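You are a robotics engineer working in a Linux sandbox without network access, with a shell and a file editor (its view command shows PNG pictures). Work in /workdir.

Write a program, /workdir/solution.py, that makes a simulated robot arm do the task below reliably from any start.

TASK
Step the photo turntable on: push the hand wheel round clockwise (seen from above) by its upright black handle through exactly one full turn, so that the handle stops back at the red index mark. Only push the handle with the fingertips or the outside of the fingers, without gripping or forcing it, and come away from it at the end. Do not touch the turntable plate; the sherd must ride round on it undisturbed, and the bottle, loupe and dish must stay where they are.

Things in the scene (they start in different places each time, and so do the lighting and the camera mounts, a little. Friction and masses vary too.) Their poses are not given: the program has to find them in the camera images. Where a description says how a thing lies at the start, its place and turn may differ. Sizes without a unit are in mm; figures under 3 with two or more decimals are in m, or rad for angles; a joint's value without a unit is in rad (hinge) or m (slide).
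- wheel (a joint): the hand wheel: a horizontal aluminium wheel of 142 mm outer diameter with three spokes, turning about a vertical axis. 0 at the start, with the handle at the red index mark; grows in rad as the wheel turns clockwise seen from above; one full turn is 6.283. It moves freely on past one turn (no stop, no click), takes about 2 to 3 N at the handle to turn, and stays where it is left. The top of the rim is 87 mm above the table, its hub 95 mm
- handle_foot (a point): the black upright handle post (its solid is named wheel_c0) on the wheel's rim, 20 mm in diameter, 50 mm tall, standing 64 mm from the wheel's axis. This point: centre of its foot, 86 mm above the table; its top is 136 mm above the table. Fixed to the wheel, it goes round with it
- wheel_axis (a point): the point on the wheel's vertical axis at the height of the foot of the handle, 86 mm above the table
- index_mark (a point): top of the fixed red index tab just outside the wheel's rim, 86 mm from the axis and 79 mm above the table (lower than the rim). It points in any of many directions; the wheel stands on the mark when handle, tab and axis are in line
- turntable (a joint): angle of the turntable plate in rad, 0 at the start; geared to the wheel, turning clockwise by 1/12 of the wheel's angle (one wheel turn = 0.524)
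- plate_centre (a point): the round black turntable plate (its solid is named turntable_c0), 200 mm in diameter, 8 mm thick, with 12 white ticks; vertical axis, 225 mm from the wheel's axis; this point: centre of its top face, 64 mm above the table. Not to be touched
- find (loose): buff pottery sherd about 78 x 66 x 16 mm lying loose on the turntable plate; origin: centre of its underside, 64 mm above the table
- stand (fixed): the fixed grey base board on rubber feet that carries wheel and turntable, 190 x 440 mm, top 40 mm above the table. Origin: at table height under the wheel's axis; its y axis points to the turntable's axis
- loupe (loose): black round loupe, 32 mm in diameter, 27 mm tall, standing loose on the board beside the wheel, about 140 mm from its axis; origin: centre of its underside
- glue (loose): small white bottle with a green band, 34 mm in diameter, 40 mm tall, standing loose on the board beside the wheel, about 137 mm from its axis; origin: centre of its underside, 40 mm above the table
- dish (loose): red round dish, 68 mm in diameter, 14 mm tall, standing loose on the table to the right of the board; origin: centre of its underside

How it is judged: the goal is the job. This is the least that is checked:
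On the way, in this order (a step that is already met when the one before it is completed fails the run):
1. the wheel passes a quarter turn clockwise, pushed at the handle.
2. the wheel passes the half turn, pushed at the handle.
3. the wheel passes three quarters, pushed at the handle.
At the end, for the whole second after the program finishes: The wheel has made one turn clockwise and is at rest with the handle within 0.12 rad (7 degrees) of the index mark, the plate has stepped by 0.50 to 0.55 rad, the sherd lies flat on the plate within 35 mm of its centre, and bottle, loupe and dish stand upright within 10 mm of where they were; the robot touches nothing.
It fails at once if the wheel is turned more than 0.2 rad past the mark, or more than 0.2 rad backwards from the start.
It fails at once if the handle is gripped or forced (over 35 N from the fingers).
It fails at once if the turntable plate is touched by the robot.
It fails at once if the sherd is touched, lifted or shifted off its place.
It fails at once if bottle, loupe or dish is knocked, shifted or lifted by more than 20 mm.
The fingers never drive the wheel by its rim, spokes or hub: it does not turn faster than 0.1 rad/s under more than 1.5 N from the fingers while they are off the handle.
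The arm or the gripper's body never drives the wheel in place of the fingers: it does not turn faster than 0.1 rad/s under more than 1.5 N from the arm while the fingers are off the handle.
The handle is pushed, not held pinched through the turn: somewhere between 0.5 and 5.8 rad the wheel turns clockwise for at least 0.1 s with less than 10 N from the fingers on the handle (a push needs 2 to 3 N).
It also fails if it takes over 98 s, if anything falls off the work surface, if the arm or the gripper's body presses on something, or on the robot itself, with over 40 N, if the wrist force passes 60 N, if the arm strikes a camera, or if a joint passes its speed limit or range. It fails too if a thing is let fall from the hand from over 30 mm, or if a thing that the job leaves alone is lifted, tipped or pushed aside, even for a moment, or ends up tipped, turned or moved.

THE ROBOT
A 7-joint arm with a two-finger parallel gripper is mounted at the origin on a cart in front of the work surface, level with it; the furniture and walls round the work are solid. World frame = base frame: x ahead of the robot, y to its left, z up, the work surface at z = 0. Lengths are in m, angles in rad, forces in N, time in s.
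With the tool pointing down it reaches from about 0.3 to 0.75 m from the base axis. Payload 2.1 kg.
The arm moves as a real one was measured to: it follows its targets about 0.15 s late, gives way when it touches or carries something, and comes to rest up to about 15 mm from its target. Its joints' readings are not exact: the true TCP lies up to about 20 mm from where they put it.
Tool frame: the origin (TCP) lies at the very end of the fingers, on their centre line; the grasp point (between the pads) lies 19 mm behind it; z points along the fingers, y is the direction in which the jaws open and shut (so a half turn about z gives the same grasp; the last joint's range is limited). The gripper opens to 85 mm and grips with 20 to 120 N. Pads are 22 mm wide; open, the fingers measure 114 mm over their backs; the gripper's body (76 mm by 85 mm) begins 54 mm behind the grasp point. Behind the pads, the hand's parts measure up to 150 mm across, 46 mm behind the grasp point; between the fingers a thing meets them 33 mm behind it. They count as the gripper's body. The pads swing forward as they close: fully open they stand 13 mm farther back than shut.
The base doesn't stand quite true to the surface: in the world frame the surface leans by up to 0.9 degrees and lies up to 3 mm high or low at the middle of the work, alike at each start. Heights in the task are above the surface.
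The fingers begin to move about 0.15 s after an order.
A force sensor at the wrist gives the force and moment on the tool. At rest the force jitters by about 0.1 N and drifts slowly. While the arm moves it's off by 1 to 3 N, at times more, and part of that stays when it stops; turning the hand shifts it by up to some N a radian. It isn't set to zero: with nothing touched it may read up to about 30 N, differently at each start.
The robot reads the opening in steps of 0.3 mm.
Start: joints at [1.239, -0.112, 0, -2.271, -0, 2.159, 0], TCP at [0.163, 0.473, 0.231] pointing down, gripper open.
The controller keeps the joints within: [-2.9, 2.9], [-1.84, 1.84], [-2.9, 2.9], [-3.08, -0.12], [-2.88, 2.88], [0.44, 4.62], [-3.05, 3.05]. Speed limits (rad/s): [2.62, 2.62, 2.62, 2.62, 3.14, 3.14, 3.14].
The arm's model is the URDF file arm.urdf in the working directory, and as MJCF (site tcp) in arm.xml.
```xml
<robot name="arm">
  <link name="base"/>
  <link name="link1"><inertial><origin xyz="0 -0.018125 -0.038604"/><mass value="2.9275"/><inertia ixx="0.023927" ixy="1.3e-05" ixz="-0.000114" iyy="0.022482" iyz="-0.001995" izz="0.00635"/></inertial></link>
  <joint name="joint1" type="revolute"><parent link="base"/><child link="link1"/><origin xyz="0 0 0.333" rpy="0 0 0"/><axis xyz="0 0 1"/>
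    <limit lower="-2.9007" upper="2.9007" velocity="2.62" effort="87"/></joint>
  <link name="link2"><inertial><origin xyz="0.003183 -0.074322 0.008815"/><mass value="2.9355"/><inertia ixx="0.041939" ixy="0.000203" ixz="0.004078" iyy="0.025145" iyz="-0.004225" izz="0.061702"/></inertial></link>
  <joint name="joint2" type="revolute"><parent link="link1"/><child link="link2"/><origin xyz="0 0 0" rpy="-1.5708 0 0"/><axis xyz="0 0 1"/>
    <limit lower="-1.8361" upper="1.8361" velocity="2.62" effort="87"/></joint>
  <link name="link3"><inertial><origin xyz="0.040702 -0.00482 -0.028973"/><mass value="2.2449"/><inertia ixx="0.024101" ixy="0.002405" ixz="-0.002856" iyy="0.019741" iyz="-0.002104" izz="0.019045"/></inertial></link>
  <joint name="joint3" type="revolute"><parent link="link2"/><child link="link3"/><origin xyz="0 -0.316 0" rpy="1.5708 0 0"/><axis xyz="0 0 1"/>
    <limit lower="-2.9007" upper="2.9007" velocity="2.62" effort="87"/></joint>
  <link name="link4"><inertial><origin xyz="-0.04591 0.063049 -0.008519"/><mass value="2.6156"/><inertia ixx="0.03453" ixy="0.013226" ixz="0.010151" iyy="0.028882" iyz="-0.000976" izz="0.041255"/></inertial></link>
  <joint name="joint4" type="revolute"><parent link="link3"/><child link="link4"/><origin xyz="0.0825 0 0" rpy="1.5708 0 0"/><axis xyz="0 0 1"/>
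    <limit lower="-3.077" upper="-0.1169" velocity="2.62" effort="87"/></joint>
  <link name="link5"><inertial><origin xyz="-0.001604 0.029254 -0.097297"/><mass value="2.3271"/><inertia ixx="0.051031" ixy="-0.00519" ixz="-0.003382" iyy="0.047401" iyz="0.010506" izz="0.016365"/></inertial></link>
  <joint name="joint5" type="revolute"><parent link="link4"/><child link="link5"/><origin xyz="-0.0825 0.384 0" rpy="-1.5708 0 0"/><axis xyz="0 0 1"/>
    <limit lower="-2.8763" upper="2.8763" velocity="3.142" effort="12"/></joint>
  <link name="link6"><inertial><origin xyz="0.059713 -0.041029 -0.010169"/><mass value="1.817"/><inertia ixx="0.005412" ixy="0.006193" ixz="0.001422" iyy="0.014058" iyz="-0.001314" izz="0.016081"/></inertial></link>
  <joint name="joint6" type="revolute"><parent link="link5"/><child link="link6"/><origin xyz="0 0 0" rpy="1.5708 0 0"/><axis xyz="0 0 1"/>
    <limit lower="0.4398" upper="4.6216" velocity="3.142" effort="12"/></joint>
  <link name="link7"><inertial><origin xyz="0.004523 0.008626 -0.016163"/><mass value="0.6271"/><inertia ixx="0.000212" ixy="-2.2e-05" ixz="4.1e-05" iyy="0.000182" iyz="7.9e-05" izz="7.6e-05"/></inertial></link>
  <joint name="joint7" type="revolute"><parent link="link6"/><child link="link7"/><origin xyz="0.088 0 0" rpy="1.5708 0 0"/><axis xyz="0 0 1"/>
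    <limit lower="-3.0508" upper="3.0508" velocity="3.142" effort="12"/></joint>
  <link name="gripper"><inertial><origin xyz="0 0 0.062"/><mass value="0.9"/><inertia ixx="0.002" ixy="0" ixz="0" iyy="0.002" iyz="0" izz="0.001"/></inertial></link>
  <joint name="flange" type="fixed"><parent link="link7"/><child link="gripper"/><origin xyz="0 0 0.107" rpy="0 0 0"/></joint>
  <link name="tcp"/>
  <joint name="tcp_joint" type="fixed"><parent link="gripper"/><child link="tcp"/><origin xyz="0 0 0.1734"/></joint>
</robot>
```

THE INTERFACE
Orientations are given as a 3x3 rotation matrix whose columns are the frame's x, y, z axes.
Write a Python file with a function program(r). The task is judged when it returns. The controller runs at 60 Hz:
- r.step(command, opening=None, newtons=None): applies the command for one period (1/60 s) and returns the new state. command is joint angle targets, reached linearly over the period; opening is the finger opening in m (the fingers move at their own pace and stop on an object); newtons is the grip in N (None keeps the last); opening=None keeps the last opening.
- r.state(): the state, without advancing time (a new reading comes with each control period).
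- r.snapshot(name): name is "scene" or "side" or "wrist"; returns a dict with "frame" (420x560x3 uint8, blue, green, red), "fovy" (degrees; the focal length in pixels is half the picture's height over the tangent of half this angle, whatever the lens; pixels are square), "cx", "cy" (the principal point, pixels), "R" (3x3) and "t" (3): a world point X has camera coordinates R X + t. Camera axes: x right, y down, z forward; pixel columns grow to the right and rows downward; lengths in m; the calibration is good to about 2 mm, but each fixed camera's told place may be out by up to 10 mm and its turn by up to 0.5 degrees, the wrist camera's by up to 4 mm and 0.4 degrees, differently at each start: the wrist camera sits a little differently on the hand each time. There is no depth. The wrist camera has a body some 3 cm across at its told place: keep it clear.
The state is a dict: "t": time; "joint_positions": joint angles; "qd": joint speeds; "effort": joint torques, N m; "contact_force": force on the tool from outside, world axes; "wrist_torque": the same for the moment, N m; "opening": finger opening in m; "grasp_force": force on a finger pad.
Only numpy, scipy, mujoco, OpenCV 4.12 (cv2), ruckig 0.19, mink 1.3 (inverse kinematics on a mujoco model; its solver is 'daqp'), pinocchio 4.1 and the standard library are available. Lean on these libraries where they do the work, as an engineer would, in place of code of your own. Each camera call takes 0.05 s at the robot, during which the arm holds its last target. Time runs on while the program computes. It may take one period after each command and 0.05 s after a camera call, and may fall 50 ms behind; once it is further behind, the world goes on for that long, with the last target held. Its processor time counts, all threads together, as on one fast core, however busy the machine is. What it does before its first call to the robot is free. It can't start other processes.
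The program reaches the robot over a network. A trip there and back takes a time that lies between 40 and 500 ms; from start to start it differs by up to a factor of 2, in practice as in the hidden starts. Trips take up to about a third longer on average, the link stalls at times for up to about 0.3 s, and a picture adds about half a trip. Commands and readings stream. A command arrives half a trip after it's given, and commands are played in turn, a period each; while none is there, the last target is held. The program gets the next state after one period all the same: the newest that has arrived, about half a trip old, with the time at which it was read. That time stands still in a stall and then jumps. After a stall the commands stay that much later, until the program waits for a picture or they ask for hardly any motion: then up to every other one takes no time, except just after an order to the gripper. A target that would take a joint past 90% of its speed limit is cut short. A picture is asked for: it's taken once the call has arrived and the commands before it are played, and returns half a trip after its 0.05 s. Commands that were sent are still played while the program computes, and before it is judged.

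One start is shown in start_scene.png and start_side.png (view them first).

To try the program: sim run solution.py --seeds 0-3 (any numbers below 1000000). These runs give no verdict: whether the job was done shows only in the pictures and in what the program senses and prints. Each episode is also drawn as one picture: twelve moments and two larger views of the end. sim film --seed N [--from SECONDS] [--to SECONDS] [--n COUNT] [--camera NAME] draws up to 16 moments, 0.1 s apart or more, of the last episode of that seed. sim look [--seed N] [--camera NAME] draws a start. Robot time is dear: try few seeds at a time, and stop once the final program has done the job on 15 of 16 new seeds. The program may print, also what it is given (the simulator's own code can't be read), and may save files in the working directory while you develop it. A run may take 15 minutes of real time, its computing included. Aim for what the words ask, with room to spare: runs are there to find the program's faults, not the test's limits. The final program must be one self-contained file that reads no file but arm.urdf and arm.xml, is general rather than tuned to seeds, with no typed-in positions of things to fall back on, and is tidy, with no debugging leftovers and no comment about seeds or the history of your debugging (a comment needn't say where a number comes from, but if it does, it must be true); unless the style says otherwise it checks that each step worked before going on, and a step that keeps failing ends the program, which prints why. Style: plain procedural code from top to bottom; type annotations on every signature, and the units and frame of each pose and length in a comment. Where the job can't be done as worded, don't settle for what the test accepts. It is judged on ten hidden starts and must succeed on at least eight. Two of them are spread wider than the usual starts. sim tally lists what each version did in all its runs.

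View /workdir/start_scene.png

View /workdir/start_side.png

```bash
cd /workdir; ls -la; cat arm.xml; sim --help; nproc
```

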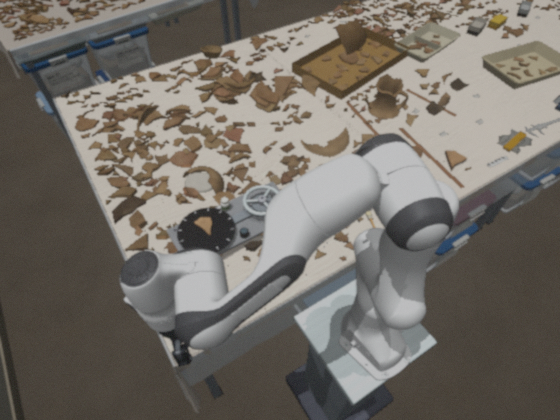

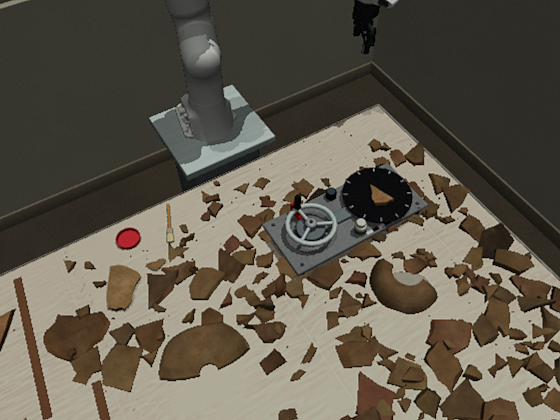

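```text
total 764
drwxr-xr-x  3 agent agent   4096 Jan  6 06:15 .
drwxr-xr-x 23 root  root    4096 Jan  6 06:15 ..
-rw-r--r--  1 agent agent   3548 Jan  1  1970 arm.urdf
-rw-r--r--  1 agent agent   2521 Jan  1  1970 arm.xml
drwxr-xr-x  2 agent agent   4096 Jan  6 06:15 pics
-rw-r--r--  1 agent agent 382254 Jan  1  1970 start_scene.png
-rw-r--r--  1 agent agent 375500 Jan  1  1970 start_side.png
<mujoco model="arm">
  <compiler angle="radian" eulerseq="XYZ"/>
  <worldbody>
    <body name="link1" pos="0 0 0.333" euler="0 0 0">
      <joint name="joint1" axis="0 0 1" range="-2.9007 2.9007" armature="0.135"/>
      <inertial pos="0 -0.018125 -0.038604" mass="2.9275" fullinertia="0.023927 0.022482 0.00635 1.3e-05 -0.000114 -0.001995"/>
      <body name="link2" pos="0 0 0" euler="-1.5708 0 0">
        <joint name="joint2" axis="0 0 1" range="-1.8361 1.8361" armature="0.271"/>
        <inertial pos="0.003183 -0.074322 0.008815" mass="2.9355" fullinertia="0.041939 0.025145 0.061702 0.000203 0.004078 -0.004225"/>
        <body name="link3" pos="0 -0.316 0" euler="1.5708 0 0">
          <joint name="joint3" axis="0 0 1" range="-2.9007 2.9007" armature="0.0984"/>
          <inertial pos="0.040702 -0.00482 -0.028973" mass="2.2449" fullinertia="0.024101 0.019741 0.019045 0.002405 -0.002856 -0.002104"/>
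          <body name="link4" pos="0.0825 0 0" euler="1.5708 0 0">
            <joint name="joint4" axis="0 0 1" range="-3.077 -0.1169" armature="0.0771"/>
            <inertial pos="-0.04591 0.063049 -0.008519" mass="2.6156" fullinertia="0.03453 0.028882 0.041255 0.013226 0.010151 -0.000976"/>
            <body name="link5" pos="-0.0825 0.384 0" euler="-1.5708 0 0">
              <joint name="joint5" axis="0 0 1" range="-2.8763 2.8763" armature="0.0378"/>
              <inertial pos="-0.001604 0.029254 -0.097297" mass="2.3271" fullinertia="0.051031 0.047401 0.016365 -0.00519 -0.003382 0.010506"/>
              <body name="link6" pos="0 0 0" euler="1.5708 0 0">
                <joint name="joint6" axis="0 0 1" range="0.4398 4.6216" armature="0.0402"/>
                <inertial pos="0.059713 -0.041029 -0.010169" mass="1.817" fullinertia="0.005412 0.014058 0.016081 0.006193 0.001422 -0.001314"/>
                <body name="link7" pos="0.088 0 0" euler="1.5708 0 0">
                  <joint name="joint7" axis="0 0 1" range="-3.0508 3.0508" armature="0.0228"/>
                  <inertial pos="0.004523 0.008626 -0.016163" mass="0.6271" fullinertia="0.000212 0.000182 7.6e-05 -2.2e-05 4.1e-05 7.9e-05"/>
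                  <body name="gripper" pos="0 0 0.107" euler="0 0 0">
                    <inertial pos="0 0 0.062" mass="0.9" diaginertia="0.002 0.002 0.001"/>
                    <site name="tcp" pos="0 0 0.1734"/>
                  </body>
                </body>
              </body>
            </body>
          </body>
        </body>
      </body>
    </body>
  </worldbody>
</mujoco>usage: sim [-h] {run,look,film,tally} ...

positional arguments:
  {run,look,film,tally}

options:
  -h, --help            show this help message and exit
4
```

```bash
cd /workdir; for c in run look film tally; do sim $c --help; done; sim look --seed 1; sim look --seed 2 --camera side; sim look --seed 2 --camera wrist; ls pics
```

```text
usage: sim run [-h] [--seeds SEEDS] [--film] program

positional arguments:
  program

options:
  -h, --help     show this help message and exit
  --seeds SEEDS
  --film
usage: sim look [-h] [--seed SEED] [--camera CAMERA]

options:
  -h, --help       show this help message and exit
  --seed SEED
  --camera CAMERA
usage: sim film [-h] [--seed SEED] [--from START] [--to STOP] [--n N]
                [--camera CAMERA]

options:
  -h, --help       show this help message and exit
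  --seed SEED
  --from START
  --to STOP
  --n N
  --camera CAMERA
usage: sim tally [-h] [program]

positional arguments:
  program

options:
  -h, --help  show this help message and exit
picture: /workdir/pics/look_1.png
picture: /workdir/pics/look_2.png
picture: /workdir/pics/look_3.png
look_1.png
look_2.png
look_3.png
```

View /workdir/pics/look_1.png

View /workdir/pics/look_2.png

View /workdir/pics/look_3.png

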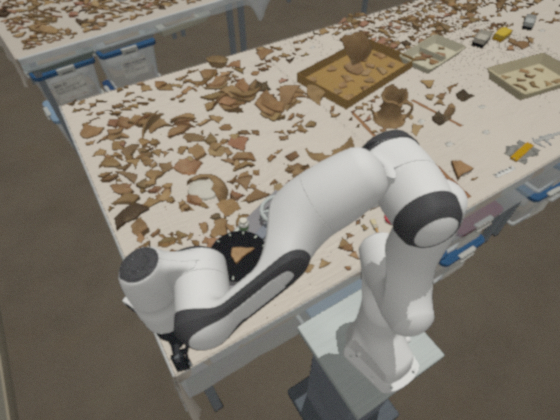

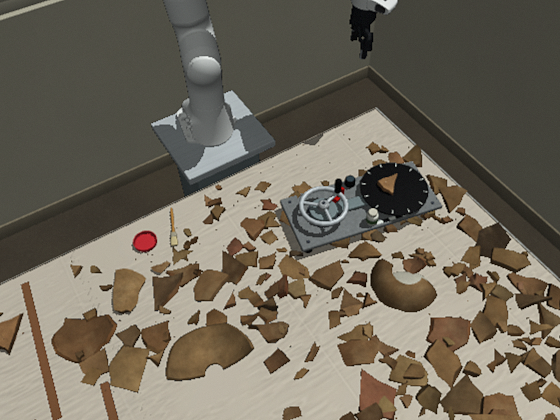

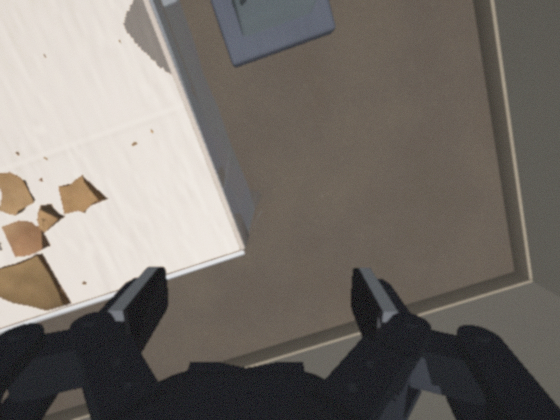

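```bash
cd /workdir; for s in 3 4 5 6 7 8 9 10 11 12 13 14; do sim look --seed $s --camera side; done; python -c "
import cv2,numpy as np
ims=[cv2.imread(f'pics/look_{i}.png')[110:330,200:500] for i in range(4,16)]
ims=[cv2.resize(i,None,fx=1.6,fy=1.6) for i in ims]
cv2.imwrite('m.png',np.vstack([np.hstack(ims[i:i+4]) for i in (0,4,8)]))"
```

View /workdir/m.png

```text
picture: /workdir/pics/look_4.png
picture: /workdir/pics/look_5.png
picture: /workdir/pics/look_6.png
picture: /workdir/pics/look_7.png
picture: /workdir/pics/look_8.png
picture: /workdir/pics/look_9.png
picture: /workdir/pics/look_10.png
picture: /workdir/pics/look_11.png
picture: /workdir/pics/look_12.png
picture: /workdir/pics/look_13.png
picture: /workdir/pics/look_14.png
picture: /workdir/pics/look_15.png
```

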